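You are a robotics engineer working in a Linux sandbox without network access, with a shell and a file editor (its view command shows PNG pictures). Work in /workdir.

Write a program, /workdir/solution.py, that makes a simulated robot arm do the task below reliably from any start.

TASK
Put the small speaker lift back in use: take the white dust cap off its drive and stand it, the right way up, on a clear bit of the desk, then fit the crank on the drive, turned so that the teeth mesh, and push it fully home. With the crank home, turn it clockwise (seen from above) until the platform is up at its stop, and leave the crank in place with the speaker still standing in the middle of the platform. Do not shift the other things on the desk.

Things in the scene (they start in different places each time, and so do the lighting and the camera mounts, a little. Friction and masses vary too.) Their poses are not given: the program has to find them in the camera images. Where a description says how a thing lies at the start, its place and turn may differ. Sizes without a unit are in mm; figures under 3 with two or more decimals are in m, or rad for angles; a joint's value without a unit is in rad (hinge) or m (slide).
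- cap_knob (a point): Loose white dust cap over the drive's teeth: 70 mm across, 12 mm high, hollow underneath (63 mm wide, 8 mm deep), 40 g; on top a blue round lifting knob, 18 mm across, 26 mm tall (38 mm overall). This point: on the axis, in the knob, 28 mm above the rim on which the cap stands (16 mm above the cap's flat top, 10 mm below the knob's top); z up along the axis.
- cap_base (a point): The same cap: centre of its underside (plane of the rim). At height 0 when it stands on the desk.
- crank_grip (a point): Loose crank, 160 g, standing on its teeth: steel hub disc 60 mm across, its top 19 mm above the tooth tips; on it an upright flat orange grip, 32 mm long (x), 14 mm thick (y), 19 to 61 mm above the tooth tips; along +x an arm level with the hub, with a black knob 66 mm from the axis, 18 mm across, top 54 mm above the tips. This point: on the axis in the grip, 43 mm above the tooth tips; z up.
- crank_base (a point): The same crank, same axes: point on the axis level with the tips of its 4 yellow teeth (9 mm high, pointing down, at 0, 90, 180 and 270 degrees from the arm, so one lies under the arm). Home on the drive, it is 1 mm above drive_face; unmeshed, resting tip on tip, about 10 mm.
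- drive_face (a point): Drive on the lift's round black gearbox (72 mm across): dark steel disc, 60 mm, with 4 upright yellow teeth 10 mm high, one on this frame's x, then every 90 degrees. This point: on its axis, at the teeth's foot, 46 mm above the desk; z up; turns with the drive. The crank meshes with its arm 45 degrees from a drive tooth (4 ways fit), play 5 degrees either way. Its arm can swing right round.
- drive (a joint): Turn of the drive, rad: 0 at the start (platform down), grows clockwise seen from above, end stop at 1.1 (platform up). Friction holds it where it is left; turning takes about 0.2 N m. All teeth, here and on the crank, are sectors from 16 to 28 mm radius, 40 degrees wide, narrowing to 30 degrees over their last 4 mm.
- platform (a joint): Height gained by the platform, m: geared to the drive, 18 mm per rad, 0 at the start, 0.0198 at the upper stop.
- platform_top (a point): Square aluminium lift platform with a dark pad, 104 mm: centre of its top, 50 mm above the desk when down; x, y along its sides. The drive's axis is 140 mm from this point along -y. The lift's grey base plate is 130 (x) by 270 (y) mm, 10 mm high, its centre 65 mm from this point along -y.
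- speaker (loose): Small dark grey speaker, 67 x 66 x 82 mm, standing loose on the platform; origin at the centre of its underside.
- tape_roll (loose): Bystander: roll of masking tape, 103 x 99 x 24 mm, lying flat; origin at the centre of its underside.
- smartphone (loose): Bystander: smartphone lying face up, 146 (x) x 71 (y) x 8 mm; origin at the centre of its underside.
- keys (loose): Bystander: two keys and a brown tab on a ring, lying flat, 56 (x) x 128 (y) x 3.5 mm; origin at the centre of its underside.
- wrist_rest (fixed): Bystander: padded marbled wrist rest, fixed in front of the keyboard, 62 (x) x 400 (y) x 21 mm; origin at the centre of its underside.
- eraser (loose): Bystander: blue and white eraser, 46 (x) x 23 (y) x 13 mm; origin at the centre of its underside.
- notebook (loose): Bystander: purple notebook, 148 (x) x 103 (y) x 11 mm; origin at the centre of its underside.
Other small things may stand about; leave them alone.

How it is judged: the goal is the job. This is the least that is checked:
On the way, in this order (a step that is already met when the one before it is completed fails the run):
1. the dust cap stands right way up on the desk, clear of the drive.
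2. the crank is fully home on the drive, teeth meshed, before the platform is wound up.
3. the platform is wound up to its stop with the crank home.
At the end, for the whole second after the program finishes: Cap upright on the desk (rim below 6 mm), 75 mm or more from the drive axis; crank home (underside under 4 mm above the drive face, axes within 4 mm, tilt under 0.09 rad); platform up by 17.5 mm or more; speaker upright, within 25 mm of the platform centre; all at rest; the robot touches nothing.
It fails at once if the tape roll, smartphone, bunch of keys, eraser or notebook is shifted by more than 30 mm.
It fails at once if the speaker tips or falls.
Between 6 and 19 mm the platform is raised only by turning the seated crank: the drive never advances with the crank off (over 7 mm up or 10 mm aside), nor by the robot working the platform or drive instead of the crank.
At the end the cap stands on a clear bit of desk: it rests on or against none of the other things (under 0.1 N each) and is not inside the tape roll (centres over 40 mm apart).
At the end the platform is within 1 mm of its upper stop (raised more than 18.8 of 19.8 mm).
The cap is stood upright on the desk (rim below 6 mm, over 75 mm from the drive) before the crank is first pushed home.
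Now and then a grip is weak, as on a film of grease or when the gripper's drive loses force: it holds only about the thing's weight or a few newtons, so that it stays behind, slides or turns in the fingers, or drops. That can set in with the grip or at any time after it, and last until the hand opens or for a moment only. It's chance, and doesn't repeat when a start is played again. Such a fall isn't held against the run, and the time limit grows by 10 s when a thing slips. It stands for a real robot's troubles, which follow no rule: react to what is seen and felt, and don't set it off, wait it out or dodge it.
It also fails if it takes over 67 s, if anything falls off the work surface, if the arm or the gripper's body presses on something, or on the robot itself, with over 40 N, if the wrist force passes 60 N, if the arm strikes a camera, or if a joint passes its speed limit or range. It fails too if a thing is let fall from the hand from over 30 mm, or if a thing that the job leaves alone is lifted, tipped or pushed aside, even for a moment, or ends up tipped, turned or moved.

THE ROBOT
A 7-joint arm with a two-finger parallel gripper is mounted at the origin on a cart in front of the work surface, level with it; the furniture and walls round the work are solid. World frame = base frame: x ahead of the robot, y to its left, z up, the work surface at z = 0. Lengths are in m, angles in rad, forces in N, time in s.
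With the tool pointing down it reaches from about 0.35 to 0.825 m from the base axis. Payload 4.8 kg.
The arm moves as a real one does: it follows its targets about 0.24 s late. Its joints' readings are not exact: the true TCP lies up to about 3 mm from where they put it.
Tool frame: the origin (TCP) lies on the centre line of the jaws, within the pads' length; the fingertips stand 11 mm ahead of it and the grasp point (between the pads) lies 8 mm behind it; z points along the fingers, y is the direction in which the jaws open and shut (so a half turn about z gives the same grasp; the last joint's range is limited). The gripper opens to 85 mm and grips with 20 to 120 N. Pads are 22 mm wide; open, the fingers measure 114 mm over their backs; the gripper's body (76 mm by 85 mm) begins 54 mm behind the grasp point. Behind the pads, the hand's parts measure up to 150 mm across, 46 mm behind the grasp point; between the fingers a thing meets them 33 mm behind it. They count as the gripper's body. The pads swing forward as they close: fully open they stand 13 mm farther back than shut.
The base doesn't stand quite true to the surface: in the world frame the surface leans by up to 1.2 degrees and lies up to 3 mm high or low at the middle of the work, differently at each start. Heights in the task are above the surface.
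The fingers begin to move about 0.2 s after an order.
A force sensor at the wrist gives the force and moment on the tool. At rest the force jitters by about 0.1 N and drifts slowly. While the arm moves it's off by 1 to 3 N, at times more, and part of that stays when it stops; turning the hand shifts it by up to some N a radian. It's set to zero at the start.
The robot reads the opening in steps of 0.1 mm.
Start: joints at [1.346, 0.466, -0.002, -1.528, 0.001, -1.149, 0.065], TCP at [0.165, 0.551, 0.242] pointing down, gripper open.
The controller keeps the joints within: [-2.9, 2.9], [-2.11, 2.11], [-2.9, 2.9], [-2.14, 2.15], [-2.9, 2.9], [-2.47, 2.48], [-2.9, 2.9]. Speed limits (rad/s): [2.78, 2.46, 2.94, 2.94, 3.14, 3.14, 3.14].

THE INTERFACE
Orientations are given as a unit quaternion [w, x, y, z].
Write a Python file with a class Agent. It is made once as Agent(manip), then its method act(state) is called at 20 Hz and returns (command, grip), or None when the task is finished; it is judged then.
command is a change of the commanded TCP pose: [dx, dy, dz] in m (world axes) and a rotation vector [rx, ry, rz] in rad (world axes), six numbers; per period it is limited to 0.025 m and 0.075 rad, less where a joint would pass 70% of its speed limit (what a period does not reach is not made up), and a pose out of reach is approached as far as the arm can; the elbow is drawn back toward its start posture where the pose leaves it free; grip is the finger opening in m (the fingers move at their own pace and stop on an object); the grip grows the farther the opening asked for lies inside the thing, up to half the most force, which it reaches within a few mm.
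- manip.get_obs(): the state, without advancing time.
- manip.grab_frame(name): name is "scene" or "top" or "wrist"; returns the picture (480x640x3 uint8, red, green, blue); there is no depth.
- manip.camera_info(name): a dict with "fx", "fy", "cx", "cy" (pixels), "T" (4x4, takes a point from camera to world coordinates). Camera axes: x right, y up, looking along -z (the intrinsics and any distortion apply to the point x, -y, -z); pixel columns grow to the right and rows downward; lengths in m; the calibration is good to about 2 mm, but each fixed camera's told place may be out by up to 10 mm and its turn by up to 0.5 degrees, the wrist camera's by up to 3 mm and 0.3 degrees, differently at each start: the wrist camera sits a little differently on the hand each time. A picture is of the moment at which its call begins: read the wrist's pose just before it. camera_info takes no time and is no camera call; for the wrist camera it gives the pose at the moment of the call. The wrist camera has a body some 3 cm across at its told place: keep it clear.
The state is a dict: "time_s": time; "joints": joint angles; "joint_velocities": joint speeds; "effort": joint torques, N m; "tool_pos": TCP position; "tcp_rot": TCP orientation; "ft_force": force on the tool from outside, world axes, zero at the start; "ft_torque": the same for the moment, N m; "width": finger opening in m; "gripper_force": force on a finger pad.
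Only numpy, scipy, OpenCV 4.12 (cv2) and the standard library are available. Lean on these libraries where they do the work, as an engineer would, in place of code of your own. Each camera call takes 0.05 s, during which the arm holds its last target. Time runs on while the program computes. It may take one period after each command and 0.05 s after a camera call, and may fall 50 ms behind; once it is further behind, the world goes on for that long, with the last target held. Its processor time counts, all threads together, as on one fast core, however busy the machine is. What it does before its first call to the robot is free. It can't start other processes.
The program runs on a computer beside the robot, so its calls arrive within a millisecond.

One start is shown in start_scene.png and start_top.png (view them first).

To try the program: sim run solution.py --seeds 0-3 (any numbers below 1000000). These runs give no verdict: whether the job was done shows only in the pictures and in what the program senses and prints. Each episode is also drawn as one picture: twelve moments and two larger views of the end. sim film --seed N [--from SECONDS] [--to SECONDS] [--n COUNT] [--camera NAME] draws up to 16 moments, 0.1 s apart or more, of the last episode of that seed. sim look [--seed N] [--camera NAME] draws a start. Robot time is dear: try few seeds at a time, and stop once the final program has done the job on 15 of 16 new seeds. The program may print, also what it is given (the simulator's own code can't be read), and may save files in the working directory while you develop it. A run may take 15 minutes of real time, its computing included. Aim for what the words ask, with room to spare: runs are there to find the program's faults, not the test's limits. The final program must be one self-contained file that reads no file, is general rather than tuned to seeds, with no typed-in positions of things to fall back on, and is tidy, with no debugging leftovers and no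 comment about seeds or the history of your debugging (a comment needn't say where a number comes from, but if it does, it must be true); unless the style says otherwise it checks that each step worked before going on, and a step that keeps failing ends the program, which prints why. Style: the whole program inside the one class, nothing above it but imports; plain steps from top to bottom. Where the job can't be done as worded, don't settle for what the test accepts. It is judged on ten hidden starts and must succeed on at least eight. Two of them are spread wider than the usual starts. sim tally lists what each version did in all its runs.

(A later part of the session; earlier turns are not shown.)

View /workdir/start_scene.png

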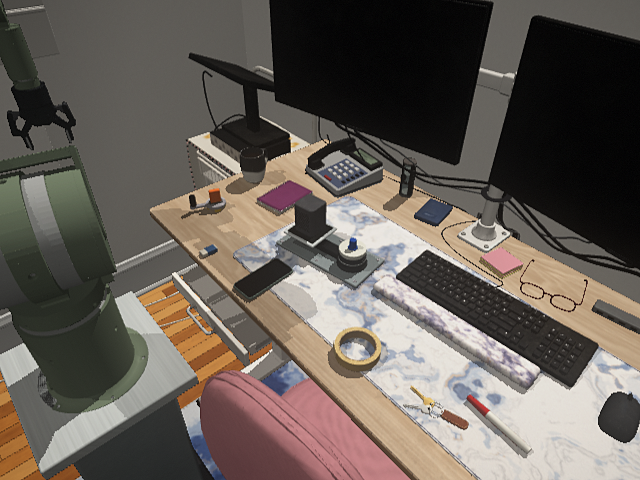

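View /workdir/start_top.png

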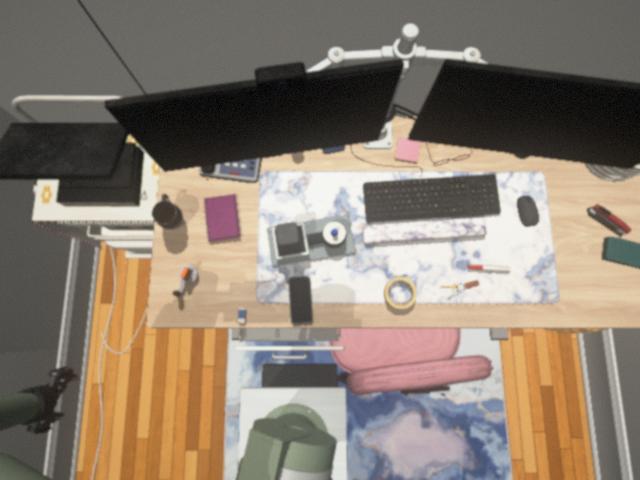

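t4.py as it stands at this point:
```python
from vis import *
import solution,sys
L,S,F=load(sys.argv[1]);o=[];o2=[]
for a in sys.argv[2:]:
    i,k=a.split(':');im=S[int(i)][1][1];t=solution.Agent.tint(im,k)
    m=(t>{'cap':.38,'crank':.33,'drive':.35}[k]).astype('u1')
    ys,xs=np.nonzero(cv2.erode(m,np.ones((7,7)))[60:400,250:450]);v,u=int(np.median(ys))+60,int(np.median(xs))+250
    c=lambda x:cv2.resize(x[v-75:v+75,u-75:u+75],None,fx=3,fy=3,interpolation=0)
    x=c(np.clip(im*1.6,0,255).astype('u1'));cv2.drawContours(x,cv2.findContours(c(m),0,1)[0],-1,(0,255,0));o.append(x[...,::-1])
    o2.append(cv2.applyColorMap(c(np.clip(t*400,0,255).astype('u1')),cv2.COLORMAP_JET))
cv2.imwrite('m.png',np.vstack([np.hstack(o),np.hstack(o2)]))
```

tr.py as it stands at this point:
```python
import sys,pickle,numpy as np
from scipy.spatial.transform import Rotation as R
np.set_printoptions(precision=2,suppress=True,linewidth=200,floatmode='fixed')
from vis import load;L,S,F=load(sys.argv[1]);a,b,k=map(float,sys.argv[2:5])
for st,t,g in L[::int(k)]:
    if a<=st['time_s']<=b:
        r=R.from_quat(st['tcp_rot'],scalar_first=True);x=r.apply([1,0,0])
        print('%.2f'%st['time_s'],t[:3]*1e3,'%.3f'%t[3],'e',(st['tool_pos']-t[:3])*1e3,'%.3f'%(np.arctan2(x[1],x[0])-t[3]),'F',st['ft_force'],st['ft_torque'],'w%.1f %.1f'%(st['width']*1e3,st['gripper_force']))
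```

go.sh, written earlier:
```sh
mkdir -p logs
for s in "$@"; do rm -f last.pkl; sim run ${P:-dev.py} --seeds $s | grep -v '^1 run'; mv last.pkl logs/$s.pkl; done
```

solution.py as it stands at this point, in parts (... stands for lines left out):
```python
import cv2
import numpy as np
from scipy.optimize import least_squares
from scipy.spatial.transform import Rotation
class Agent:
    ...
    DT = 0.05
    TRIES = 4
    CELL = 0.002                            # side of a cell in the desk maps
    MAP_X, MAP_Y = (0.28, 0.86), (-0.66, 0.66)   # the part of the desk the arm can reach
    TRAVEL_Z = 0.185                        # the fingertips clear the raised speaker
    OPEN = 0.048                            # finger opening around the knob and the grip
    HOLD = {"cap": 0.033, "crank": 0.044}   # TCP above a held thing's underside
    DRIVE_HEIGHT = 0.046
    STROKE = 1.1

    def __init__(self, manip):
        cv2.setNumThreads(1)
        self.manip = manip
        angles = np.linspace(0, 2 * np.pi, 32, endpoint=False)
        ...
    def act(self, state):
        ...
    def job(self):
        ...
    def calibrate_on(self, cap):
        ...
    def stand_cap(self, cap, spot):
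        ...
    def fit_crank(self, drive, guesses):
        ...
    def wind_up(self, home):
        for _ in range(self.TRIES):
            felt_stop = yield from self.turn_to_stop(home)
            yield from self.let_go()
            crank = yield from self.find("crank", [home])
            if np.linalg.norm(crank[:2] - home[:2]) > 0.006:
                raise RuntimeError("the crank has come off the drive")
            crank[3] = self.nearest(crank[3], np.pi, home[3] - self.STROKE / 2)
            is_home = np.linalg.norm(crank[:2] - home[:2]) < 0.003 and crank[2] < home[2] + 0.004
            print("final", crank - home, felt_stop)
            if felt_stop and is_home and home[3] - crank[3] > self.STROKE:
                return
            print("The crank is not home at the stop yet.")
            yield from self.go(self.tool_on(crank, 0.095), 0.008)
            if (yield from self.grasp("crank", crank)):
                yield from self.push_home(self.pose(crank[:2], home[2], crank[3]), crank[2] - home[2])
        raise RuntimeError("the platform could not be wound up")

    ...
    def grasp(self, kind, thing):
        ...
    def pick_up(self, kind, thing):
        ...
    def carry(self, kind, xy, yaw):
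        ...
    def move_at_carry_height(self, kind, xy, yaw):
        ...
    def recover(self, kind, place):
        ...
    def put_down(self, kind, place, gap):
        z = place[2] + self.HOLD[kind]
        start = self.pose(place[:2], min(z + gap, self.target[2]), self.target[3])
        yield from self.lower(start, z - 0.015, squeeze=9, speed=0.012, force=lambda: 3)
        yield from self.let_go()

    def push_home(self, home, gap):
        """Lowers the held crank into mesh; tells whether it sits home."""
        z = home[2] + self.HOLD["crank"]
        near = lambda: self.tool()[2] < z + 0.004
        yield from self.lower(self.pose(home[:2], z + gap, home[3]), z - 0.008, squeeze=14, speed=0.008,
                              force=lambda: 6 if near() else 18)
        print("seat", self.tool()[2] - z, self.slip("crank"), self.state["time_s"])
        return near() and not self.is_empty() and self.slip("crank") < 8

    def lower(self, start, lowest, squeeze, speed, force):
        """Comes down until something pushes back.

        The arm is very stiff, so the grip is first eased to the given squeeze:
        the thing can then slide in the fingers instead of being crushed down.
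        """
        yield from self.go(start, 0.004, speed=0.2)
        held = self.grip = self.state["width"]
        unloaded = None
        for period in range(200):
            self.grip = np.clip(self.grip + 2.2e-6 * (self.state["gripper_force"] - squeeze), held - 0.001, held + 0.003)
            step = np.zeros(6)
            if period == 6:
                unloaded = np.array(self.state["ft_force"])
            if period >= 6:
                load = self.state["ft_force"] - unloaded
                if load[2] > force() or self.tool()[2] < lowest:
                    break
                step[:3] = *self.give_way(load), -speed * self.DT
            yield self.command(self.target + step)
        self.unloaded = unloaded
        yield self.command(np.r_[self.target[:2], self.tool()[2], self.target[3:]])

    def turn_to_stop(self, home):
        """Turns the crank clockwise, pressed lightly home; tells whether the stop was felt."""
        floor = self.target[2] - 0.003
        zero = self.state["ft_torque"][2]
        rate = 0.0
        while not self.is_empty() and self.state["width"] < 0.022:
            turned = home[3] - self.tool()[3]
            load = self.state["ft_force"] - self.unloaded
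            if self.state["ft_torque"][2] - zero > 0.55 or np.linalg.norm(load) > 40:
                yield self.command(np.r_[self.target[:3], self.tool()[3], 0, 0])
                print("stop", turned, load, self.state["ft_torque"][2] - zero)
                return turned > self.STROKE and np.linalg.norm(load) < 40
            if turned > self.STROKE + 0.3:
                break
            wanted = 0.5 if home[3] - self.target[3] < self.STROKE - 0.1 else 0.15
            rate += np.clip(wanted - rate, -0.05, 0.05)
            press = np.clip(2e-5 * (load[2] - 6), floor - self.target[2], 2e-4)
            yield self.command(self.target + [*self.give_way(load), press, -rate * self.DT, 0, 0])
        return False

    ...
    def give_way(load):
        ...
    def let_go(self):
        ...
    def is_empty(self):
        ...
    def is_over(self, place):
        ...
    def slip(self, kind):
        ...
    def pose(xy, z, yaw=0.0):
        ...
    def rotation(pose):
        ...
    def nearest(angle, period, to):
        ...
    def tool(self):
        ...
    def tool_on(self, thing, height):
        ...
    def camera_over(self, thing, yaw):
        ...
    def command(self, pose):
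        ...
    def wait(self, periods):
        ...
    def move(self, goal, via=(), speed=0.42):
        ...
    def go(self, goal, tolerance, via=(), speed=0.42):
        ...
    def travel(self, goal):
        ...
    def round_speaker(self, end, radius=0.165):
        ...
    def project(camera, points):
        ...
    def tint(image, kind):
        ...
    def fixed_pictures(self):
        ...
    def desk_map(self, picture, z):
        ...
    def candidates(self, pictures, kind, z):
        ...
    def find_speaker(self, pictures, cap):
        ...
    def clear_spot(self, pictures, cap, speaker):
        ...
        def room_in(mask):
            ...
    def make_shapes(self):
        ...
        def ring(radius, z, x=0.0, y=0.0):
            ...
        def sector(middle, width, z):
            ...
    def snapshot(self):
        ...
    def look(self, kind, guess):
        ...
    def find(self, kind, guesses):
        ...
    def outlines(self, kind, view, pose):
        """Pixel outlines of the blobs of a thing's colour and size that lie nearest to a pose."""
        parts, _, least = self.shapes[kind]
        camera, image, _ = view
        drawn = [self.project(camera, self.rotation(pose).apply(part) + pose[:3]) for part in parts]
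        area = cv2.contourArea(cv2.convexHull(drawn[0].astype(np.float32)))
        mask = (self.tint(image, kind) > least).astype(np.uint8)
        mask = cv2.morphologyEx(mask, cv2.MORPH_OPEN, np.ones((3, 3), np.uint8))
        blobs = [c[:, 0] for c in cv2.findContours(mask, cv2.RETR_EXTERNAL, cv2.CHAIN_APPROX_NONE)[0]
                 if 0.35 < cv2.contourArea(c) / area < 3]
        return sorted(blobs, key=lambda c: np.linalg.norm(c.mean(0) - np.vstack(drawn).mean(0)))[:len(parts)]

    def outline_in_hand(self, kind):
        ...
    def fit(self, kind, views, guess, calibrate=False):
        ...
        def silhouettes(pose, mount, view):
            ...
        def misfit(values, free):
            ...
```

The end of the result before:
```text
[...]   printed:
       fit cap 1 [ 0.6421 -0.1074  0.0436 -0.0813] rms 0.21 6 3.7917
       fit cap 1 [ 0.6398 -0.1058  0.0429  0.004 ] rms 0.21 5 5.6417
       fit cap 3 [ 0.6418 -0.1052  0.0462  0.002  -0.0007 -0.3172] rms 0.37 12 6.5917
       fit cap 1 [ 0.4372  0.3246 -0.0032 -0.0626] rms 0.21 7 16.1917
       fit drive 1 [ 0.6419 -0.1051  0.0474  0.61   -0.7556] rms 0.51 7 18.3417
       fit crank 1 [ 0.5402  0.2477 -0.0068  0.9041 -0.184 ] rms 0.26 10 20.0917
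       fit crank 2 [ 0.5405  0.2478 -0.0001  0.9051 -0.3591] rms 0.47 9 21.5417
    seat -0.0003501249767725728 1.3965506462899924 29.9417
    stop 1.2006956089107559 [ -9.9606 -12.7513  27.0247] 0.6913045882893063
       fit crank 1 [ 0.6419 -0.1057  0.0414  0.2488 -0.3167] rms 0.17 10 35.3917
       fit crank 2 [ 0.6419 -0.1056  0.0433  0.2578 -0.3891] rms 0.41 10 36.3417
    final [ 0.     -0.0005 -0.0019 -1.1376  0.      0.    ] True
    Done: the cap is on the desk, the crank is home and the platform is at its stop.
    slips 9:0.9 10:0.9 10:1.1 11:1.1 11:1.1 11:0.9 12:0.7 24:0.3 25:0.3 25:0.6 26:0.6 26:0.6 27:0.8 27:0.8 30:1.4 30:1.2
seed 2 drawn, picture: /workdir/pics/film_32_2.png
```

```bash
cd /workdir; python3 t4.py 1 1:cap 2:cap 11:cap; python3 tr.py 1 12.6 15 2; echo; python3 tr.py 1 29.3 35.5 2; echo;python3 tr.py 2 28.2 34 2
```

View /workdir/m.png

View /workdir/pics/film_31_1.png

```text
12.60 [514.41 176.40  45.21] 0.000 e [-0.01 -0.04  0.26] 0.001 F [-1.16  0.23  0.10] [ 0.01 -0.00  0.00] w15.3 58.5
12.70 [514.41 176.40  45.21] 0.000 e [-0.09  0.09  0.08] 0.001 F [-1.25  0.24  0.20] [-0.01 -0.00 -0.00] w15.3 58.5
12.80 [514.41 176.40  44.61] 0.000 e [-0.08  0.17  0.71] 0.000 F [-1.18  0.20 -0.03] [-0.00  0.00  0.00] w15.9 46.2
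12.90 [514.41 176.40  43.41] 0.000 e [0.19 0.33 2.23] 0.000 F [-0.73  0.31 -0.14] [-0.00  0.01 -0.00] w16.0 41.0
13.00 [514.41 176.40  42.21] 0.000 e [0.51 0.51 3.41] 0.000 F [-1.01 -0.20 -0.06] [-0.00  0.00  0.00] w16.3 36.1
13.10 [514.41 176.40  41.01] 0.000 e [0.84 0.71 4.46] 0.000 F [-1.15  0.18 -0.21] [-0.00  0.01  0.00] w16.4 32.5
13.20 [514.41 176.40  39.81] 0.000 e [1.27 0.95 5.51] 0.000 F [-1.31 -0.06 -0.05] [ 0.00  0.01 -0.00] w16.6 29.5
13.30 [514.41 176.40  38.61] 0.000 e [1.71 1.17 6.43] 0.000 F [-0.96  0.40  0.05] [-0.00  0.01 -0.01] w16.6 27.0
13.40 [514.41 176.40  37.41] 0.000 e [1.61 1.14 6.22] 0.000 F [-1.00 -0.15 -0.13] [-0.00 -0.00  0.00] w16.7 24.8
13.50 [514.41 176.40  36.21] 0.000 e [0.94 0.86 4.95] 0.000 F [-1.29  0.26 -0.09] [ 0.00 -0.00 -0.01] w16.9 23.0
13.60 [514.41 176.40  35.01] 0.000 e [0.21 0.54 3.62] 0.001 F [-1.10 -0.27 -0.53] [ 0.01  0.01 -0.00] w16.9 21.3
13.70 [514.41 176.40  33.81] 0.000 e [-0.14  0.39  2.97] 0.000 F [-1.10  0.05 -0.79] [-0.00  0.00 -0.00] w17.0 19.9
13.80 [514.41 176.40  32.61] 0.000 e [-0.09  0.42  3.04] 0.000 F [-0.81 -0.03 -0.53] [ 0.00  0.01 -0.00] w17.0 18.7
13.90 [514.41 176.40  31.41] 0.000 e [0.11 0.52 3.40] -0.000 F [-0.99  0.26 -0.45] [0.00 0.01 0.01] w17.0 17.6
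14.00 [514.41 176.40  30.21] 0.000 e [0.24 0.60 3.65] -0.000 F [-0.99  0.07 -0.23] [-0.00  0.00  0.00] w17.1 16.7
14.10 [514.41 176.40  29.01] 0.000 e [0.23 0.61 3.64] -0.000 F [-1.17  0.30 -0.13] [-0.00  0.01  0.00] w17.1 15.8
14.20 [514.41 176.40  32.00] 0.000 e [ 0.24  0.58 -0.40] -0.000 F [-1.71  1.74 30.36] [ 0.25  0.16 -0.01] w17.1 17.5
14.30 [514.41 176.40  32.00] 0.000 e [ 0.33  0.59 -0.71] -0.001 F [-2.16  2.06 27.86] [0.40 0.20 0.01] w17.1 16.9
14.40 [514.41 176.40  32.00] 0.000 e [ 0.33  0.59 -0.71] -0.001 F [-2.06  2.05 27.45] [0.39 0.17 0.01] w17.3 16.2
14.50 [514.41 176.40  32.00] 0.000 e [ 0.19  0.54 -0.83] -0.001 F [-0.98  0.35  0.03] [-0.00 -0.00  0.01] w30.6 0.0
14.60 [514.41 176.40  32.00] 0.000 e [ 0.18  0.54 -0.84] -0.001 F [-0.93  0.20  0.04] [-0.01  0.00 -0.00] w45.5 0.0
14.70 [514.41 176.40  33.67] 0.000 e [ 0.17  0.54 -2.51] -0.001 F [-0.83  0.25 -0.02] [-0.01  0.01 -0.00] w48.0 0.0
14.80 [514.41 176.40  46.36] 0.000 e [  0.18   0.54 -15.19] -0.001 F [-1.01  0.26 -0.13] [ 0.01  0.01 -0.01] w48.0 0.0
14.90 [514.41 176.40  68.32] 0.000 e [ -2.22  -0.26 -35.41] -0.001 F [-0.84 -0.22 -0.69] [0.00 0.00 0.01] w48.0 0.0
15.00 [514.41 176.40  93.68] 0.000 e [ -6.02  -1.29 -52.10] -0.003 F [-0.47 -0.58 -0.18] [ 0.00 -0.01  0.00] w48.0 0.0

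29.35 [585.63 -99.21 105.21] 1.387 e [-0.77  0.34 -1.10] -0.000 F [ 0.04  0.04 -1.68] [ 0.02 -0.00  0.00] w12.9 58.2
29.45 [585.63 -99.21 105.21] 1.387 e [-0.65  0.36 -1.82] -0.000 F [ 0.19  0.12 -1.82] [ 0.02 -0.00  0.00] w12.9 58.2
29.55 [585.63 -99.21 105.21] 1.387 e [-0.66  0.44 -1.77] -0.000 F [ 0.24  0.28 -1.81] [ 0.02  0.01 -0.01] w12.9 58.2
29.65 [585.63 -99.21 104.81] 1.387 e [-0.35  0.44 -0.35] -0.000 F [ 0.22  0.04 -1.93] [ 0.01  0.00 -0.00] w13.3 36.7
29.75 [585.63 -99.21 104.01] 1.387 e [0.18 0.38 1.63] -0.000 F [ 0.13  0.04 -1.67] [ 0.01  0.00 -0.00] w13.4 28.6
29.85 [585.63 -99.21 103.21] 1.387 e [0.51 0.36 2.77] -0.000 F [ 0.25  0.07 -1.83] [0.01 0.00 0.00] w13.6 22.1
29.95 [585.63 -99.21 102.41] 1.387 e [0.46 0.38 2.95] -0.000 F [ 0.34  0.19 -2.02] [ 0.01  0.00 -0.00] w13.7 18.8
30.05 [585.63 -99.21 101.61] 1.387 e [0.39 0.39 3.00] -0.000 F [-0.11  0.05 -1.57] [0.01 0.00 0.00] w13.7 16.8
30.15 [585.63 -99.21 100.81] 1.387 e [0.41 0.38 3.11] -0.000 F [-0.30  0.22 -1.58] [ 0.03  0.02 -0.00] w13.7 13.3
30.25 [585.63 -99.21 100.01] 1.387 e [0.48 0.37 3.25] -0.000 F [ 0.04  0.45 -1.65] [0.02 0.01 0.01] w13.8 12.6
30.35 [585.63 -99.21  99.21] 1.387 e [0.55 0.37 3.41] -0.000 F [ 0.32  0.22 -1.76] [0.03 0.00 0.00] w13.8 12.2
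30.45 [585.63 -99.21  98.41] 1.387 e [0.61 0.37 3.57] -0.000 F [ 0.46  0.44 -1.87] [ 0.02 -0.01 -0.00] w13.8 12.2
30.55 [585.63 -99.21  97.61] 1.387 e [0.69 0.36 3.77] -0.000 F [ 0.24  0.43 -1.76] [ 0.01 -0.00 -0.00] w13.8 12.2
30.65 [585.63 -99.21  96.81] 1.387 e [0.79 0.36 3.99] -0.000 F [ 0.20  0.45 -1.54] [ 0.02  0.01 -0.00] w13.8 12.2
30.75 [585.63 -99.21  96.01] 1.387 e [0.89 0.35 4.22] -0.000 F [-0.09  0.35 -1.87] [0.02 0.00 0.00] w13.8 12.2
30.85 [585.63 -99.21  95.21] 1.387 e [0.88 0.34 4.16] -0.000 F [ 0.01  0.07 -1.58] [ 0.02  0.00 -0.00] w13.8 12.2
30.95 [585.63 -99.21  94.41] 1.387 e [0.60 0.37 3.50] -0.000 F [ 0.39 -0.09 -1.91] [ 0.01  0.01 -0.01] w13.8 12.2
31.05 [585.63 -99.21  93.61] 1.387 e [0.26 0.39 2.74] -0.000 F [ 0.03  0.28 -1.94] [0.02 0.01 0.00] w13.8 12.2
31.15 [585.63 -99.21  92.81] 1.387 e [0.11 0.41 2.33] -0.000 F [0.73 1.12 2.69] [ 0.12 -0.07 -0.01] w13.8 13.1
31.25 [585.63 -99.21  94.88] 1.387 e [ 0.43  0.40 -0.10] 0.000 F [-1.36  3.00 15.66] [ 0.38  0.65 -0.05] w13.8 18.0
31.45 [585.62 -99.20  95.28] 1.380 e [ 0.68  0.31 -0.70] 0.008 F [-6.47  5.12 32.16] [ 0.81  1.69 -0.03] w13.8 21.3
31.55 [585.55 -99.18  95.68] 1.362 e [ 0.81  0.25 -1.13] 0.023 F [-6.54  4.94 34.23] [0.75 1.75 0.02] w13.8 21.5
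31.65 [585.51 -99.17  96.08] 1.335 e [ 0.91  0.17 -1.50] 0.043 F [-2.80  2.46 31.22] [0.24 0.98 0.12] w13.8 20.0
31.75 [585.51 -99.17  96.48] 1.297 e [ 0.95  0.16 -1.91] 0.065 F [ 0.26  0.99 27.85] [-0.00  0.32  0.17] w13.8 19.0
31.85 [585.51 -99.17  96.88] 1.250 e [ 0.88 -0.12 -2.25] 0.090 F [ 2.65  7.21 25.95] [ 1.18 -0.21  0.20] w13.8 18.3
31.95 [585.51 -99.06  97.28] 1.200 e [ 0.40 -1.04 -2.33] 0.107 F [ 7.77 10.28 16.28] [ 1.94 -1.27  0.21] w13.8 16.3
32.05 [585.60 -98.97  97.64] 1.150 e [-0.64 -1.53 -2.19] 0.114 F [ 7.80  5.99 10.72] [ 1.20 -1.63  0.20] w13.8 14.5
32.15 [585.69 -98.94  97.87] 1.100 e [-1.64 -1.94 -2.15] 0.117 F [9.32 5.39 9.67] [ 1.12 -2.02  0.21] w13.8 16.0
32.25 [585.76 -98.92  98.02] 1.050 e [-1.58 -1.87 -2.22] 0.118 F [4.58 5.70 7.07] [ 1.27 -1.07  0.20] w13.8 15.0
32.35 [585.78 -98.89  98.18] 1.000 e [-1.68 -1.83 -2.39] 0.119 F [5.65 6.33 8.91] [ 1.28 -1.33  0.22] w13.8 15.0
32.45 [585.81 -98.84  98.34] 0.950 e [-1.74 -1.82 -2.52] 0.120 F [5.43 6.43 8.36] [ 1.25 -1.25  0.21] w13.8 15.2
32.55 [585.83 -98.81  98.49] 0.900 e [-1.86 -1.92 -2.60] 0.120 F [5.65 5.26 6.57] [ 1.12 -1.25  0.21] w13.8 14.6
32.65 [585.86 -98.79  98.56] 0.850 e [-2.00 -1.99 -2.58] 0.119 F [5.85 4.68 4.81] [ 1.09 -1.24  0.22] w13.8 14.4
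32.75 [585.88 -98.79  98.59] 0.800 e [-2.14 -2.05 -2.55] 0.119 F [4.76 4.03 5.58] [ 0.94 -1.16  0.21] w13.8 14.2
32.85 [585.89 -98.77  98.62] 0.750 e [-2.20 -2.03 -2.55] 0.119 F [5.18 4.68 5.43] [ 1.04 -1.12  0.22] w13.8 14.4
32.95 [585.91 -98.76  98.67] 0.700 e [-2.24 -1.99 -2.56] 0.119 F [4.96 5.68 5.75] [ 1.18 -1.16  0.21] w13.8 14.1
33.05 [585.91 -98.73  98.73] 0.650 e [-2.24 -2.04 -2.58] 0.119 F [4.75 5.37 5.80] [ 1.13 -1.13  0.21] w13.8 14.1
33.15 [585.92 -98.71  98.79] 0.600 e [-2.22 -2.12 -2.56] 0.119 F [4.53 5.10 5.59] [ 1.04 -1.16  0.20] w13.8 14.1
33.25 [585.92 -98.70  98.84] 0.550 e [-2.20 -2.20 -2.55] 0.119 F [5.43 3.82 6.25] [ 0.94 -1.19  0.21] w13.8 14.1
33.35 [585.94 -98.70  98.91] 0.500 e [-2.22 -2.24 -2.56] 0.119 F [4.84 3.44 5.29] [ 0.76 -1.17  0.19] w13.8 13.9
33.45 [585.95 -98.70  98.93] 0.450 e [-2.21 -2.30 -2.52] 0.119 F [5.71 4.06 5.47] [ 0.86 -1.26  0.21] w13.8 14.0
33.55 [585.97 -98.70  98.98] 0.400 e [-2.20 -2.36 -2.50] 0.119 F [4.98 4.36 4.88] [ 0.83 -1.31  0.20] w13.8 14.0
33.65 [585.98 -98.70  99.01] 0.352 e [-2.17 -2.44 -2.47] 0.116 F [5.79 3.74 5.23] [ 0.74 -1.34  0.20] w13.8 13.9
33.75 [586.00 -98.70  99.06] 0.315 e [-2.19 -2.51 -2.48] 0.105 F [5.23 3.96 5.16] [ 0.83 -1.30  0.20] w13.8 14.0
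33.85 [586.02 -98.70  99.10] 0.287 e [-2.23 -2.42 -2.54] 0.087 F [5.21 4.46 6.84] [ 0.93 -1.21  0.21] w13.8 14.2
33.95 [586.02 -98.69  99.22] 0.270 e [-2.25 -2.34 -2.67] 0.067 F [4.49 4.25 7.01] [ 0.99 -1.15  0.21] w13.8 14.3
34.05 [586.02 -98.69  99.33] 0.255 e [-2.27 -2.31 -2.78] 0.052 F [4.15 4.87 7.17] [ 1.08 -1.11  0.20] w13.8 14.3
34.15 [586.02 -98.67  99.45] 0.240 e [-2.28 -2.32 -2.89] 0.043 F [3.93 5.61 7.12] [ 1.20 -1.06  0.20] w13.8 14.4
34.25 [586.02 -98.64  99.56] 0.225 e [-2.28 -2.34 -3.01] 0.038 F [3.46 5.70 7.58] [ 1.28 -1.00  0.20] w13.8 14.6
34.35 [586.02 -98.62  99.70] 0.210 e [-2.18 -2.01 -3.24] 0.035 F [ 2.72 -1.14  8.03] [-0.16 -0.73  0.18] w13.8 14.2
34.45 [586.02 -98.64  99.84] 0.195 e [-1.94 -1.31 -3.60] 0.034 F [ 1.92 -5.82  9.16] [-1.32 -0.41  0.16] w13.8 14.7
34.55 [586.02 -98.67 100.07] 0.180 e [-1.72 -1.32 -4.04] 0.035 F [ 0.94 -5.00 13.19] [-1.13 -0.11  0.17] w13.8 14.9
34.65 [586.02 -98.69 100.45] 0.165 e [-1.48 -1.29 -4.67] 0.034 F [ 1.15 -4.00 17.33] [-0.83 -0.12  0.17] w13.8 14.8
34.75 [586.02 -98.70 100.85] 0.150 e [-1.21 -1.22 -5.22] 0.035 F [ 0.83 -4.64 12.98] [-0.86 -0.13  0.21] w13.8 14.7
34.85 [586.02 -98.72 101.09] 0.135 e [-0.92 -1.23 -5.26] 0.035 F [-4.17 -4.88  2.46] [-0.94  0.78  0.40] w13.8 18.1
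34.95 [586.01 -98.75 101.02] 0.120 e [-0.92 -1.11 -4.90] 0.036 F [-5.40 -5.22 -1.02] [-1.11  1.01  0.54] w13.8 22.7
35.05 [586.01 -98.75 101.02] 0.156 e [-0.72 -1.15 -4.67] -0.012 F [-8.07 -5.01 -3.24] [-1.11  1.56  0.71] w13.8 26.8
35.15 [586.01 -98.75 101.02] 0.156 e [-0.66 -1.24 -4.65] -0.009 F [-7.46 -4.88  2.78] [-1.07  1.48  0.64] w13.8 25.3
35.25 [586.01 -98.75 101.02] 0.156 e [-0.61 -0.63 -4.50] -0.007 F [-1.11 -0.49 -0.05] [-0.00  0.00 -0.01] w19.7 0.0
35.35 [586.01 -98.75 101.02] 0.156 e [-0.00  0.32 -3.55] -0.003 F [-0.99 -0.09 -0.10] [ 0.01 -0.00 -0.01] w34.5 0.0
35.45 [586.01 -98.75 101.02] 0.156 e [ 0.50  0.30 -1.77] -0.001 F [-1.13  0.18  0.48] [ 0.01  0.00 -0.00] w47.7 0.0

28.29 [ 641.86 -105.12   99.19] 1.395 e [0.34 0.30 4.27] 0.000 F [ 0.02 -0.23 -1.36] [-0.01 -0.00  0.00] w13.8 7.2
28.39 [ 641.86 -105.12   98.39] 1.395 e [0.34 0.32 4.30] 0.000 F [ 0.18 -0.11 -1.22] [-0.01 -0.01 -0.00] w13.8 7.2
28.49 [ 641.86 -105.12   97.59] 1.395 e [0.01 0.39 3.42] 0.000 F [ 0.08  0.34 -1.74] [-0.00 -0.00 -0.01] w13.8 7.2
28.59 [ 641.86 -105.12   96.79] 1.395 e [-0.35  0.45  2.40] 0.000 F [ 0.14 -0.19 -1.96] [-0.01 -0.01 -0.00] w13.8 7.2
28.69 [ 641.86 -105.12   95.99] 1.395 e [-0.54  0.49  1.85] 0.000 F [ 0.43 -0.15 -1.58] [-0.00  0.01 -0.00] w13.8 7.2
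28.79 [ 641.86 -105.12   95.19] 1.395 e [-0.51  0.48  1.88] 0.000 F [ 0.24  0.01 -1.32] [-0.00 -0.00  0.00] w13.8 8.0
28.89 [ 641.86 -105.12   94.39] 1.395 e [-0.36  0.46  2.18] 0.000 F [ 0.22  0.06 -1.62] [-0.02 -0.00 -0.00] w13.8 8.8
28.99 [ 641.86 -105.12   93.59] 1.395 e [-0.23  0.44  2.43] 0.000 F [ 0.23  0.06 -1.28] [-0.01 -0.00 -0.00] w13.8 9.6
29.09 [ 641.86 -105.12   92.79] 1.395 e [-0.17  0.44  2.49] -0.000 F [ 0.02 -0.24 -1.72] [-0.00 -0.00  0.00] w13.8 10.3
29.19 [ 641.86 -105.12   91.99] 1.395 e [-0.14  0.39  2.42] -0.000 F [ 0.22 -1.09 -0.81] [-0.15 -0.05 -0.01] w13.8 10.9
29.29 [ 641.86 -105.12   91.19] 1.395 e [-0.12  0.20  2.38] -0.000 F [-0.02 -1.80 -0.43] [-0.36 -0.07 -0.03] w13.8 11.5
29.39 [ 641.86 -105.12   90.39] 1.395 e [-0.12  0.02  2.42] -0.000 F [-0.04 -2.73  0.43] [-0.57  0.00 -0.02] w13.8 11.9
29.49 [ 641.86 -105.12   89.59] 1.395 e [-0.09 -0.12  2.52] -0.000 F [-0.39 -3.81  1.39] [-0.82  0.11 -0.01] w13.8 12.3
29.59 [ 641.86 -105.12   88.79] 1.395 e [-0.05 -0.22  2.63] -0.000 F [-1.10 -4.85  2.25] [-1.04  0.24  0.00] w13.8 12.7
29.69 [ 641.86 -105.14   87.99] 1.395 e [ 0.03 -0.14  2.68] -0.000 F [-1.55 -4.72  2.05] [-1.05  0.32  0.01] w13.8 12.9
29.79 [ 641.86 -105.15   87.19] 1.395 e [0.14 0.06 2.66] -0.000 F [-1.87 -4.82  2.09] [-1.03  0.40  0.03] w13.8 13.1
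29.89 [ 641.86 -105.16   86.39] 1.395 e [0.22 0.19 2.66] -0.000 F [-3.54 -5.94 10.48] [-1.05  0.65  0.04] w13.8 14.6
30.09 [ 641.86 -105.16   89.25] 1.393 e [ 0.21 -0.03 -0.45] 0.003 F [-2.94 -3.42 20.09] [-0.35  0.53  0.00] w13.8 16.0
30.19 [ 641.86 -105.17   89.65] 1.380 e [ 0.14  0.04 -0.84] 0.015 F [-0.72 -5.32 19.54] [-0.79  0.05  0.03] w13.8 16.0
30.29 [ 641.86 -105.19   90.05] 1.358 e [-0.01  0.07 -1.20] 0.036 F [ 2.94 -5.72 16.49] [-0.93 -0.65  0.03] w13.8 15.5
30.39 [ 641.86 -105.22   90.45] 1.325 e [-0.46  0.16 -1.54] 0.056 F [ 1.42 -5.58 12.21] [-0.97 -0.36  0.06] w13.8 15.0
30.49 [ 641.86 -105.26   90.67] 1.283 e [-0.92  0.29 -1.53] 0.078 F [ 5.44 -6.46  1.17] [-1.24 -1.26  0.20] w13.8 14.2
30.59 [ 641.88 -105.29   90.51] 1.233 e [-0.78  0.50 -0.87] 0.098 F [ 2.32 -5.73 -1.32] [-1.31 -0.46  0.20] w13.8 14.8
30.69 [ 641.88 -105.32   90.30] 1.183 e [-0.63  0.47 -0.54] 0.110 F [-0.03 -5.11  0.45] [-1.18 -0.09  0.21] w13.8 14.9
30.79 [ 641.88 -105.34   90.14] 1.133 e [-0.45  0.36 -0.52] 0.115 F [-0.15 -5.50  2.81] [-1.18  0.05  0.22] w13.8 15.3
30.89 [ 641.88 -105.37   90.14] 1.083 e [-0.30  0.26 -0.67] 0.118 F [-3.33 -4.79  7.98] [-0.89  0.72  0.20] w13.8 15.6
30.99 [ 641.87 -105.38   90.32] 1.033 e [-0.23  0.22 -0.93] 0.119 F [-4.12 -4.58 10.49] [-0.73  0.94  0.20] w13.8 16.0
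31.09 [ 641.86 -105.39   90.52] 0.983 e [-0.23  0.27 -1.08] 0.119 F [-3.57 -4.61  7.60] [-0.80  0.75  0.20] w13.8 15.7
31.19 [ 641.86 -105.39   90.62] 0.933 e [-0.23  0.30 -1.15] 0.119 F [-2.83 -4.58  6.39] [-0.78  0.64  0.21] w13.8 15.5
31.29 [ 641.86 -105.41   90.68] 0.883 e [-0.24  0.32 -1.18] 0.119 F [-2.37 -4.77  4.99] [-0.82  0.57  0.21] w13.8 15.3
31.39 [ 641.86 -105.42   90.69] 0.833 e [-0.25  0.35 -1.15] 0.119 F [-2.29 -4.17  4.16] [-0.81  0.51  0.20] w13.8 15.3
31.49 [ 641.86 -105.43   90.67] 0.783 e [-0.25  0.37 -1.11] 0.119 F [-2.01 -4.32  3.63] [-0.80  0.48  0.20] w13.8 15.3
31.59 [ 641.86 -105.43   90.63] 0.733 e [-0.25  0.38 -1.06] 0.119 F [-2.03 -4.64  3.34] [-0.77  0.47  0.22] w13.8 15.3
31.69 [ 641.86 -105.44   90.60] 0.683 e [-0.24  0.40 -1.04] 0.119 F [-2.44 -4.11  4.08] [-0.75  0.49  0.20] w13.8 15.3
31.79 [ 641.86 -105.44   90.59] 0.633 e [-0.25  0.39 -1.03] 0.119 F [-2.07 -4.17  4.38] [-0.70  0.52  0.20] w13.8 15.4
31.89 [ 641.86 -105.44   90.58] 0.583 e [-0.24  0.38 -1.02] 0.119 F [-2.38 -3.38  4.55] [-0.68  0.54  0.20] w13.8 15.4
31.99 [ 641.86 -105.44   90.58] 0.533 e [-0.24  0.38 -1.03] 0.119 F [-2.35 -3.48  4.44] [-0.66  0.56  0.20] w13.8 15.4
32.09 [ 641.86 -105.44   90.59] 0.483 e [-0.23  0.37 -1.04] 0.119 F [-2.70 -4.00  4.88] [-0.66  0.57  0.20] w13.8 15.4
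32.19 [ 641.86 -105.44   90.61] 0.433 e [-0.24  0.37 -1.06] 0.119 F [-2.30 -2.95  4.68] [-0.64  0.57  0.20] w13.8 15.4
32.29 [ 641.86 -105.44   90.63] 0.383 e [-0.26  0.37 -1.08] 0.119 F [-2.26 -3.46  4.88] [-0.63  0.57  0.21] w13.8 15.4
32.39 [ 641.86 -105.44   90.65] 0.340 e [-0.27  0.36 -1.10] 0.112 F [-2.87 -2.88  4.76] [-0.63  0.59  0.20] w13.8 15.4
32.49 [ 641.86 -105.44   90.66] 0.308 e [-0.28  0.35 -1.12] 0.097 F [-2.98 -3.41  5.18] [-0.58  0.61  0.19] w13.8 15.5
32.59 [ 641.86 -105.44   90.70] 0.285 e [-0.27  0.36 -1.18] 0.078 F [-3.34 -3.50  5.98] [-0.54  0.66  0.20] w13.8 15.5
32.69 [ 641.86 -105.44   90.75] 0.270 e [-0.26  0.37 -1.24] 0.059 F [-3.23 -3.13  6.11] [-0.53  0.68  0.19] w13.8 15.5
32.79 [ 641.86 -105.44   90.81] 0.255 e [-0.26  0.38 -1.30] 0.048 F [-2.88 -3.21  5.86] [-0.54  0.69  0.20] w13.8 15.4
32.89 [ 641.86 -105.44   90.86] 0.240 e [-0.27  0.38 -1.36] 0.042 F [-3.65 -2.97  5.47] [-0.53  0.69  0.19] w13.8 15.4
32.99 [ 641.86 -105.44   90.90] 0.225 e [-0.26  0.37 -1.39] 0.038 F [-3.45 -3.11  5.59] [-0.52  0.69  0.20] w13.8 15.4
33.09 [ 641.86 -105.44   90.95] 0.210 e [-0.26  0.38 -1.44] 0.036 F [-3.82 -2.98  5.51] [-0.55  0.70  0.18] w13.8 15.4
33.19 [ 641.85 -105.48   91.05] 0.195 e [-0.10  0.88 -1.62] 0.035 F [ -5.35 -12.58  12.13] [-2.48  1.14  0.18] w13.8 17.1
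33.29 [ 641.82 -105.68   91.40] 0.180 e [ 0.09  1.36 -2.03] 0.035 F [ -6.78 -14.04  15.62] [-2.78  1.33  0.34] w13.8 20.7
33.39 [ 641.75 -105.87   91.80] 0.165 e [ 0.34  1.48 -2.53] 0.037 F [ -9.75 -13.84  22.17] [-2.69  1.94  0.56] w13.8 26.7
33.49 [ 641.69 -105.97   92.00] 0.195 e [ 0.54  1.37 -2.85] -0.007 F [-11.54 -12.89  29.37] [-2.35  2.30  0.72] w13.8 32.9
33.59 [ 641.69 -105.97   92.00] 0.195 e [ 0.58  1.21 -2.87] -0.011 F [-13.49 -11.16  28.41] [-2.02  2.62  0.73] w13.8 33.0
33.69 [ 641.69 -105.97   92.00] 0.195 e [ 1.21  1.36 -2.54] -0.007 F [-14.41 -10.28  16.74] [-1.83  2.84  0.47] w13.8 28.6
33.79 [ 641.69 -105.97   92.00] 0.195 e [ 2.71  4.26 -2.62] -0.004 F [-0.83  0.27 -0.12] [ 0.04  0.01 -0.01] w27.1 0.0
33.89 [ 641.69 -105.97   92.00] 0.195 e [ 2.66  4.04 -2.36] 0.001 F [-0.83 -0.40  0.07] [ 0.01 -0.00 -0.01] w42.1 0.0
33.99 [ 641.69 -105.97   93.52] 0.195 e [ 1.51  2.74 -3.09] 0.001 F [-0.30 -0.67 -0.40] [ 0.01  0.00 -0.00] w48.0 0.0
```

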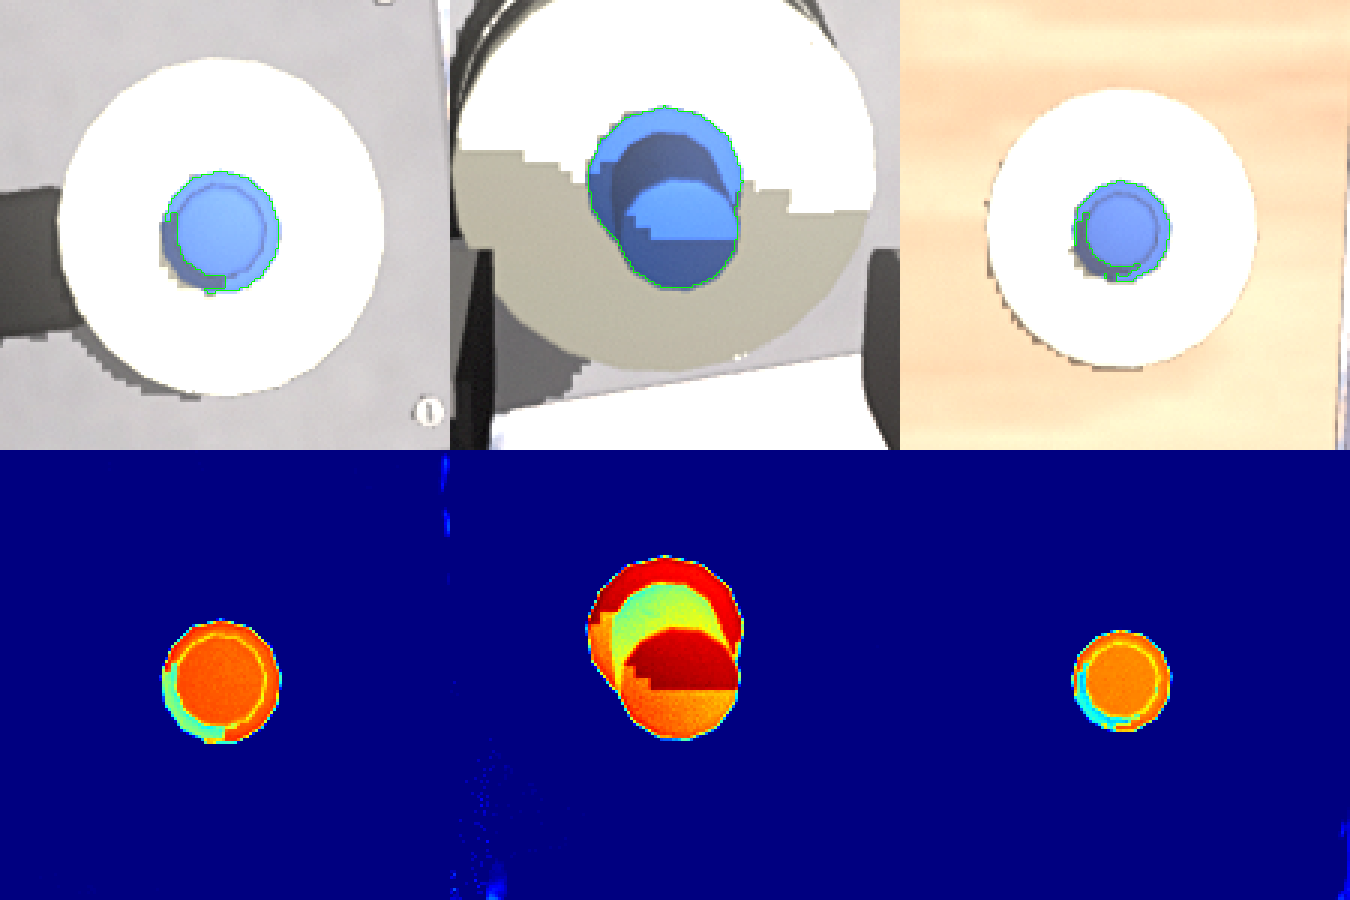

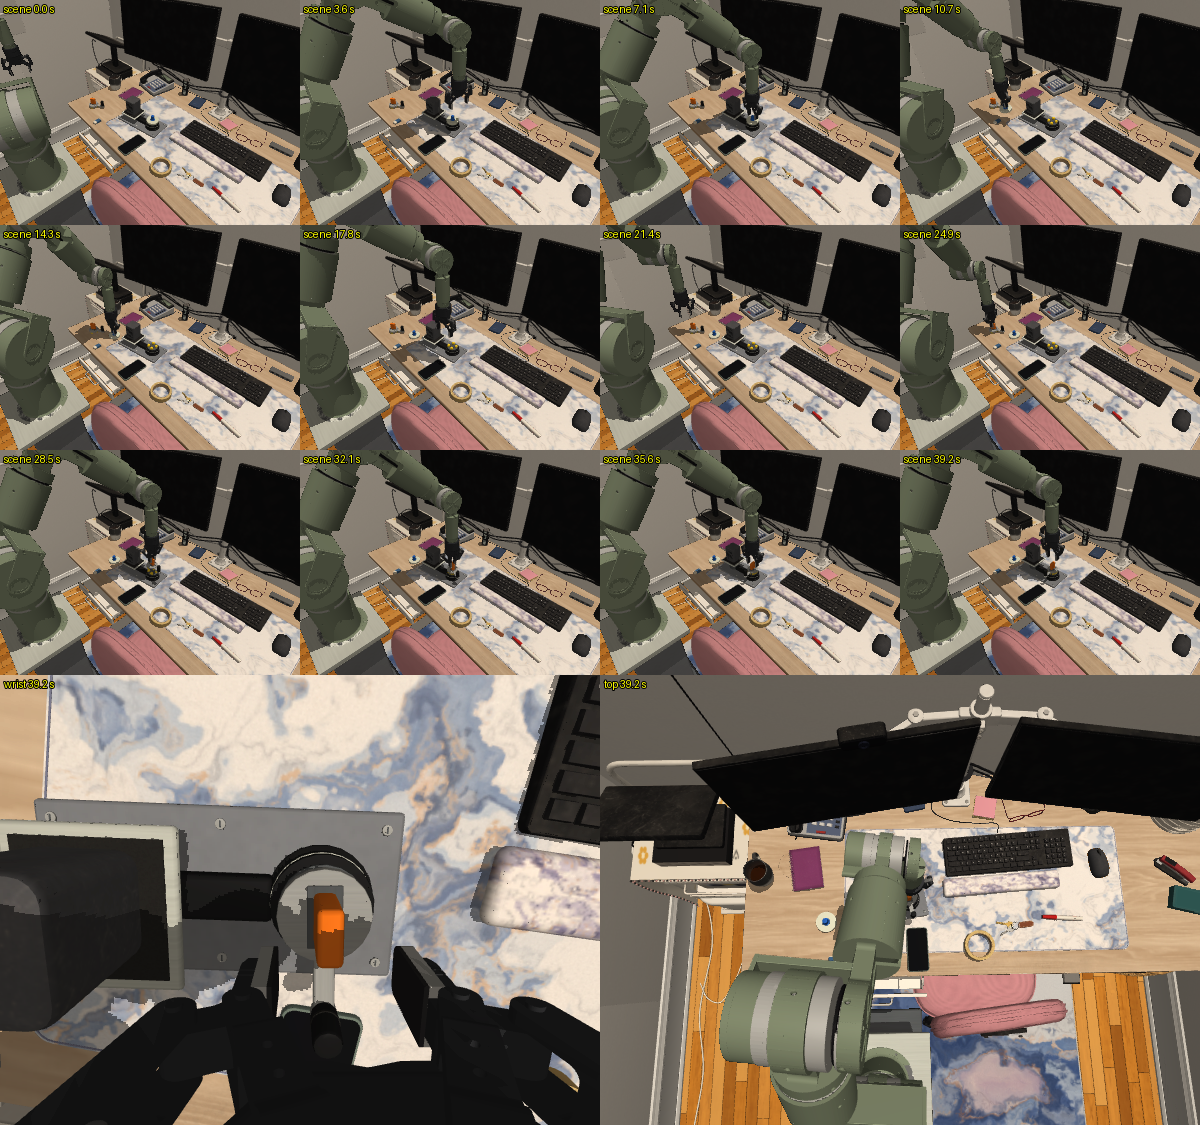

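```bash
cd /workdir; cat > ed.py <<'E'
def rep(a,b,n=1):
    s=open('solution.py').read(); assert s.count(a)>=1,a; assert n==0 or s.count(a)==n,(s.count(a),a); open('solution.py','w').write(s.replace(a,b))
E
python3 - <<'E'
from ed import rep
rep('''    DRIVE_HEIGHT =''','''    THICKNESS = {"cap": 0.018, "crank": 0.014}   # between the pads
    DRIVE_HEIGHT =''')
rep('self.lower(start, z - 0.015, squeeze=9, speed=0.012,','self.lower(kind, start, z - 0.015, speed=0.012,')
rep('''self.lower(self.pose(home[:2], z + gap, home[3]), z - 0.008, squeeze=14, speed=0.008,
                              force=lambda: 6 if near() else 18)''','''self.lower("crank", self.pose(home[:2], z + gap, home[3]), z - 0.008, speed=0.008,
                              force=lambda: 7 if near() else 16)''')
rep('z + 0.004\n        yield from self.lower','z + 0.0055\n        yield from self.lower')
rep('def lower(self, start, lowest, squeeze, speed, force)','def lower(self, kind, start, lowest, speed, force)')
rep('eased to the given squeeze','eased to about 11 N')
rep('''        held = self.grip = self.state["width"]
        unloaded = None
        for period in range(200):
            self.grip = np.clip(self.grip + 2.2e-6 * (self.state["gripper_force"] - squeeze), held - 0.001, held + 0.003)
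            step = np.zeros(6)
            if period == 6:
                unloaded = np.array(self.state["ft_force"])
            if period >= 6:
                load = self.state["ft_force"] - unloaded
                if load[2] > force() or self.tool()[2] < lowest:
                    break
                step[:3] = *self.give_way(load), -speed * self.DT
            yield self.command(self.target + step)
        self.unloaded = unloaded
''','''        light = self.grip = self.THICKNESS[kind] - 0.0005
        yield from self.wait(6)
        self.unloaded = np.array(self.state["ft_force"])
        while self.target[2] > lowest:
            load = self.state["ft_force"] - self.unloaded
            if load[2] > force():
                break
            self.grip = np.clip(self.grip + 1.5e-6 * (self.state["gripper_force"] - 11), light - 0.0003, light + 0.0005)
            yield self.command(self.target + [*self.give_way(load), -speed * self.DT, 0, 0, 0])
''')
rep('z - 0.015, speed','z - 0.019, speed');rep('z - 0.008, speed','z - 0.010, speed')
rep('floor = self.target[2] - 0.003','level = self.target[2]')
rep('''            if self.state["ft_torque"][2] - zero > 0.55 or np.linalg.norm(load) > 40:''','''            if self.state["ft_torque"][2] - zero > (0.45 if turned > self.STROKE else 0.8) or np.linalg.norm(load) > 40:''')
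rep('press = np.clip(2e-5 * (load[2] - 6), floor - self.target[2], 2e-4)','press = np.clip(self.target[2] + 1e-5 * (load[2] - 8), level - 0.003, level + 0.0015) - self.target[2]')
rep('crank[3] > self.STROKE:','crank[3] > self.STROKE - 0.02:')
rep('1, 0.33)','1, 0.16)')
rep('4, 0.27)','4, 0.2)')
rep('''        blobs = [c[:, 0] for c in cv2.findContours(mask, cv2.RETR_EXTERNAL, cv2.CHAIN_APPROX_NONE)[0]
                 if 0.35 < cv2.contourArea(c) / area < 3]
''','''        blobs = [c[:, 0] for c in cv2.findContours(mask, cv2.RETR_LIST, cv2.CHAIN_APPROX_NONE)[0]
                 if 0.35 < -cv2.contourArea(c, oriented=True) / area < 3]
''')
E
python3 -c "
import cv2,numpy as np
m=np.zeros((20,20),'u1');m[5:10,5:10]=1;print(cv2.contourArea(cv2.findContours(m,cv2.RETR_LIST,1)[0][0],oriented=True))"; bash go.sh 3 5 6 10
```

```text
-16.0
seed 3: ran (38.98 s, 0.17 s of it while the program computed)
  peaks (forces smoothed over 0.04 s; joint_speed as a share of its limit): {'wrist_N': 44.66, 'joint_speed': 0.4}
  printed:
       fit cap 1 [ 0.6216 -0.1269  0.0464  0.0112] rms 0.19 4 3.875
       fit cap 1 [ 0.6224 -0.1268  0.0465  0.0253] rms 0.18 4 5.775
       fit cap 3 [ 0.622  -0.1276  0.0479 -0.0005  0.0004 -0.1578] rms 0.34 7 6.725
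       fit cap 1 [ 0.477   0.2232 -0.0019 -0.0803] rms 0.20 7 16.325
       fit drive 1 [ 0.6218 -0.1273  0.0468 -0.4527 -0.3527] rms 0.35 7 18.175
       fit crank 1 [ 0.5083 -0.3196 -0.0063  1.4306 -0.262 ] rms 0.15 7 19.475
       fit crank 2 [ 0.5088 -0.3195 -0.0059  1.4282 -0.3598] rms 0.55 7 21.675
    seat -0.0019082004269860287 0.7071067811865532 31.225
    stop 1.2054840866987901 [-14.2005  -7.3202  19.5105] 0.5197707898915009
       fit crank 1 [ 0.621  -0.1274  0.0433 -0.8313 -0.3019] rms 0.12 6 36.675
       fit crank 2 [ 0.621  -0.1274  0.0432 -0.8159 -0.0599] rms 0.45 6 37.625
    final [-0.0008 -0.0001 -0.0037 -1.1486  0.      0.    ] True
    Done: the cap is on the desk, the crank is home and the platform is at its stop.
    slips 9:0.2 9:0.2 10:0.2 10:0.2 11:0.1 11:0.3 11:0.3 25:0.0 25:0.1 26:0.6 26:0.6 27:0.7 27:0.7 28:0.6 28:0.4 31:0.7 31:0.7
seed 3 drawn, picture: /workdir/pics/film_33_3.png
seed 5: ran (36.72 s, 0.12 s of it while the program computed)
  peaks (forces smoothed over 0.04 s; joint_speed as a share of its limit): {'wrist_N': 37.94, 'joint_speed': 0.41}
  printed:
       fit cap 1 [0.5213 0.0603 0.0471 0.0654] rms 0.22 6 2.9667
       fit cap 1 [0.5226 0.0575 0.0485 0.0289] rms 0.21 5 4.8167
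       fit cap 3 [ 0.5201  0.0581  0.0476 -0.0024 -0.0008 -0.0891] rms 0.39 10 5.7667
       fit cap 1 [ 0.5303 -0.4351 -0.0029 -0.1429] rms 0.23 8 15.7167
       fit drive 1 [ 0.5199  0.058   0.0492  0.7323 -0.6769] rms 0.43 9 17.9167
       fit crank 1 [ 0.4418 -0.1995 -0.0121  0.8856 -0.2722] rms 0.24 10 19.3167
       fit crank 2 [ 0.4418 -0.1993 -0.005   0.8999 -0.6704] rms 0.38 10 20.6667
    seat 0.0003554239653472957 0.7071067811865163 28.9667
    stop 1.20618532955531 [ -0.8615 -11.3946  20.5432] 0.5932910849495798
       fit crank 1 [ 0.5204  0.0575  0.0421  0.3473 -0.2408] rms 0.15 9 34.4167
       fit crank 2 [ 0.5203  0.0576  0.0456  0.3658 -0.4899] rms 0.44 9 35.3667
    final [ 0.0005 -0.0004 -0.001  -1.1519  0.      0.    ] True
    Done: the cap is on the desk, the crank is home and the platform is at its stop.
    slips 8:0.1 9:0.3 9:0.4 9:0.1 10:0.3 10:0.4 11:0.4 24:0.6 25:0.3 25:0.9 26:0.7 26:0.7 29:0.7 29:0.7
seed 5 drawn, picture: /workdir/pics/film_34_5.png
seed 6: ran (41.37 s, 0.12 s of it while the program computed)
  peaks (forces smoothed over 0.04 s; joint_speed as a share of its limit): {'wrist_N': 44.65, 'joint_speed': 0.38}
  printed:
       fit cap 1 [ 0.6145 -0.1119  0.0521  0.1867] rms 0.20 7 3.7167
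       fit cap 1 [ 0.6141 -0.1122  0.0535  0.053 ] rms 0.17 5 5.6167
       fit cap 3 [ 0.6139 -0.112   0.0514 -0.0002 -0.0006  0.0672] rms 0.48 7 6.5667
    The cap slipped.
       fit cap 1 [ 0.4094  0.3747  0.0135 -0.3741] rms 0.21 7 18.6167
       fit cap 2 [ 0.4093  0.3745  0.0042 -0.0129] rms 0.38 9 19.6667
       fit drive 1 [ 0.6135 -0.1117  0.0524 -0.3401 -0.6563] rms 0.41 7 22.2167
       fit crank 1 [ 0.457  -0.3978 -0.0026 -0.8048 -0.1727] rms 0.18 7 23.8167
       fit crank 2 [ 0.4569 -0.3978  0.0034 -0.8046 -0.7469] rms 0.27 10 25.1667
    seat -0.0008326880805551717 1.2216161792793114 33.6167
    stop 1.2056489680211118 [-10.3786 -12.2355  21.6762] 0.5655961084081671
       fit crank 1 [ 0.6148 -0.1118  0.0463 -0.7097 -0.2548] rms 0.16 7 39.0667
       fit crank 2 [ 0.6148 -0.1119  0.0498 -0.7047 -0.6715] rms 0.26 9 40.0167
    final [ 0.0013 -0.0002 -0.0006 -1.15    0.      0.    ] True
    Done: the cap is on the desk, the crank is home and the platform is at its stop.
    slips 9:0.6 9:0.2 10:0.6 10:6.7 28:0.6 29:0.8 29:0.4 30:0.4 30:0.4 30:0.4 34:1.2 34:1.3
seed 6 drawn, picture: /workdir/pics/film_35_6.png
seed 10: ran (37.58 s, 0.12 s of it while the program computed)
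  peaks (forces smoothed over 0.04 s; joint_speed as a share of its limit): {'wrist_N': 41.92, 'joint_speed': 0.4}
  printed:
       fit cap 1 [ 0.6551 -0.1171  0.0464 -0.0027] rms 0.17 5 3.825
       fit cap 1 [ 0.6562 -0.1135  0.0467  0.0046] rms 0.18 6 5.675
       fit cap 3 [ 0.6576 -0.1163  0.0461  0.0013  0.0024 -0.109 ] rms 0.57 11 6.625
       fit cap 1 [ 0.5529  0.2144 -0.0023 -0.01  ] rms 0.18 9 15.525
       fit drive 1 [ 0.6571 -0.1159  0.0473  0.2606 -0.2566] rms 0.34 8 17.225
       fit crank 1 [ 0.517  -0.3782 -0.0026  1.3387 -0.4825] rms 0.19 9 18.725
       fit crank 2 [ 0.517  -0.3782 -0.0022  1.337  -0.59  ] rms 0.29 9 21.025
    seat -0.00019921398103021903 1.0 29.475
    stop 1.2112201543981627 [ -7.531  -12.7236  18.0292] 0.6686083231190675
       fit crank 1 [ 0.6587 -0.1164  0.0412  1.4516 -0.1917] rms 0.26 10 35.075
       fit crank 2 [ 0.6586 -0.1164  0.0456  1.4516 -0.5982] rms 0.36 9 36.225
    final [ 0.0015 -0.0005  0.0005 -1.1652  0.      0.    ] True
    Done: the cap is on the desk, the crank is home and the platform is at its stop.
    slips 9:0.0 9:0.0 10:0.0 10:0.0 11:0.0 11:0.0 24:0.2 25:0.4 25:0.3 26:0.3 26:0.3 26:0.4 29:1.0 29:1.0
seed 10 drawn, picture: /workdir/pics/film_36_10.png
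```

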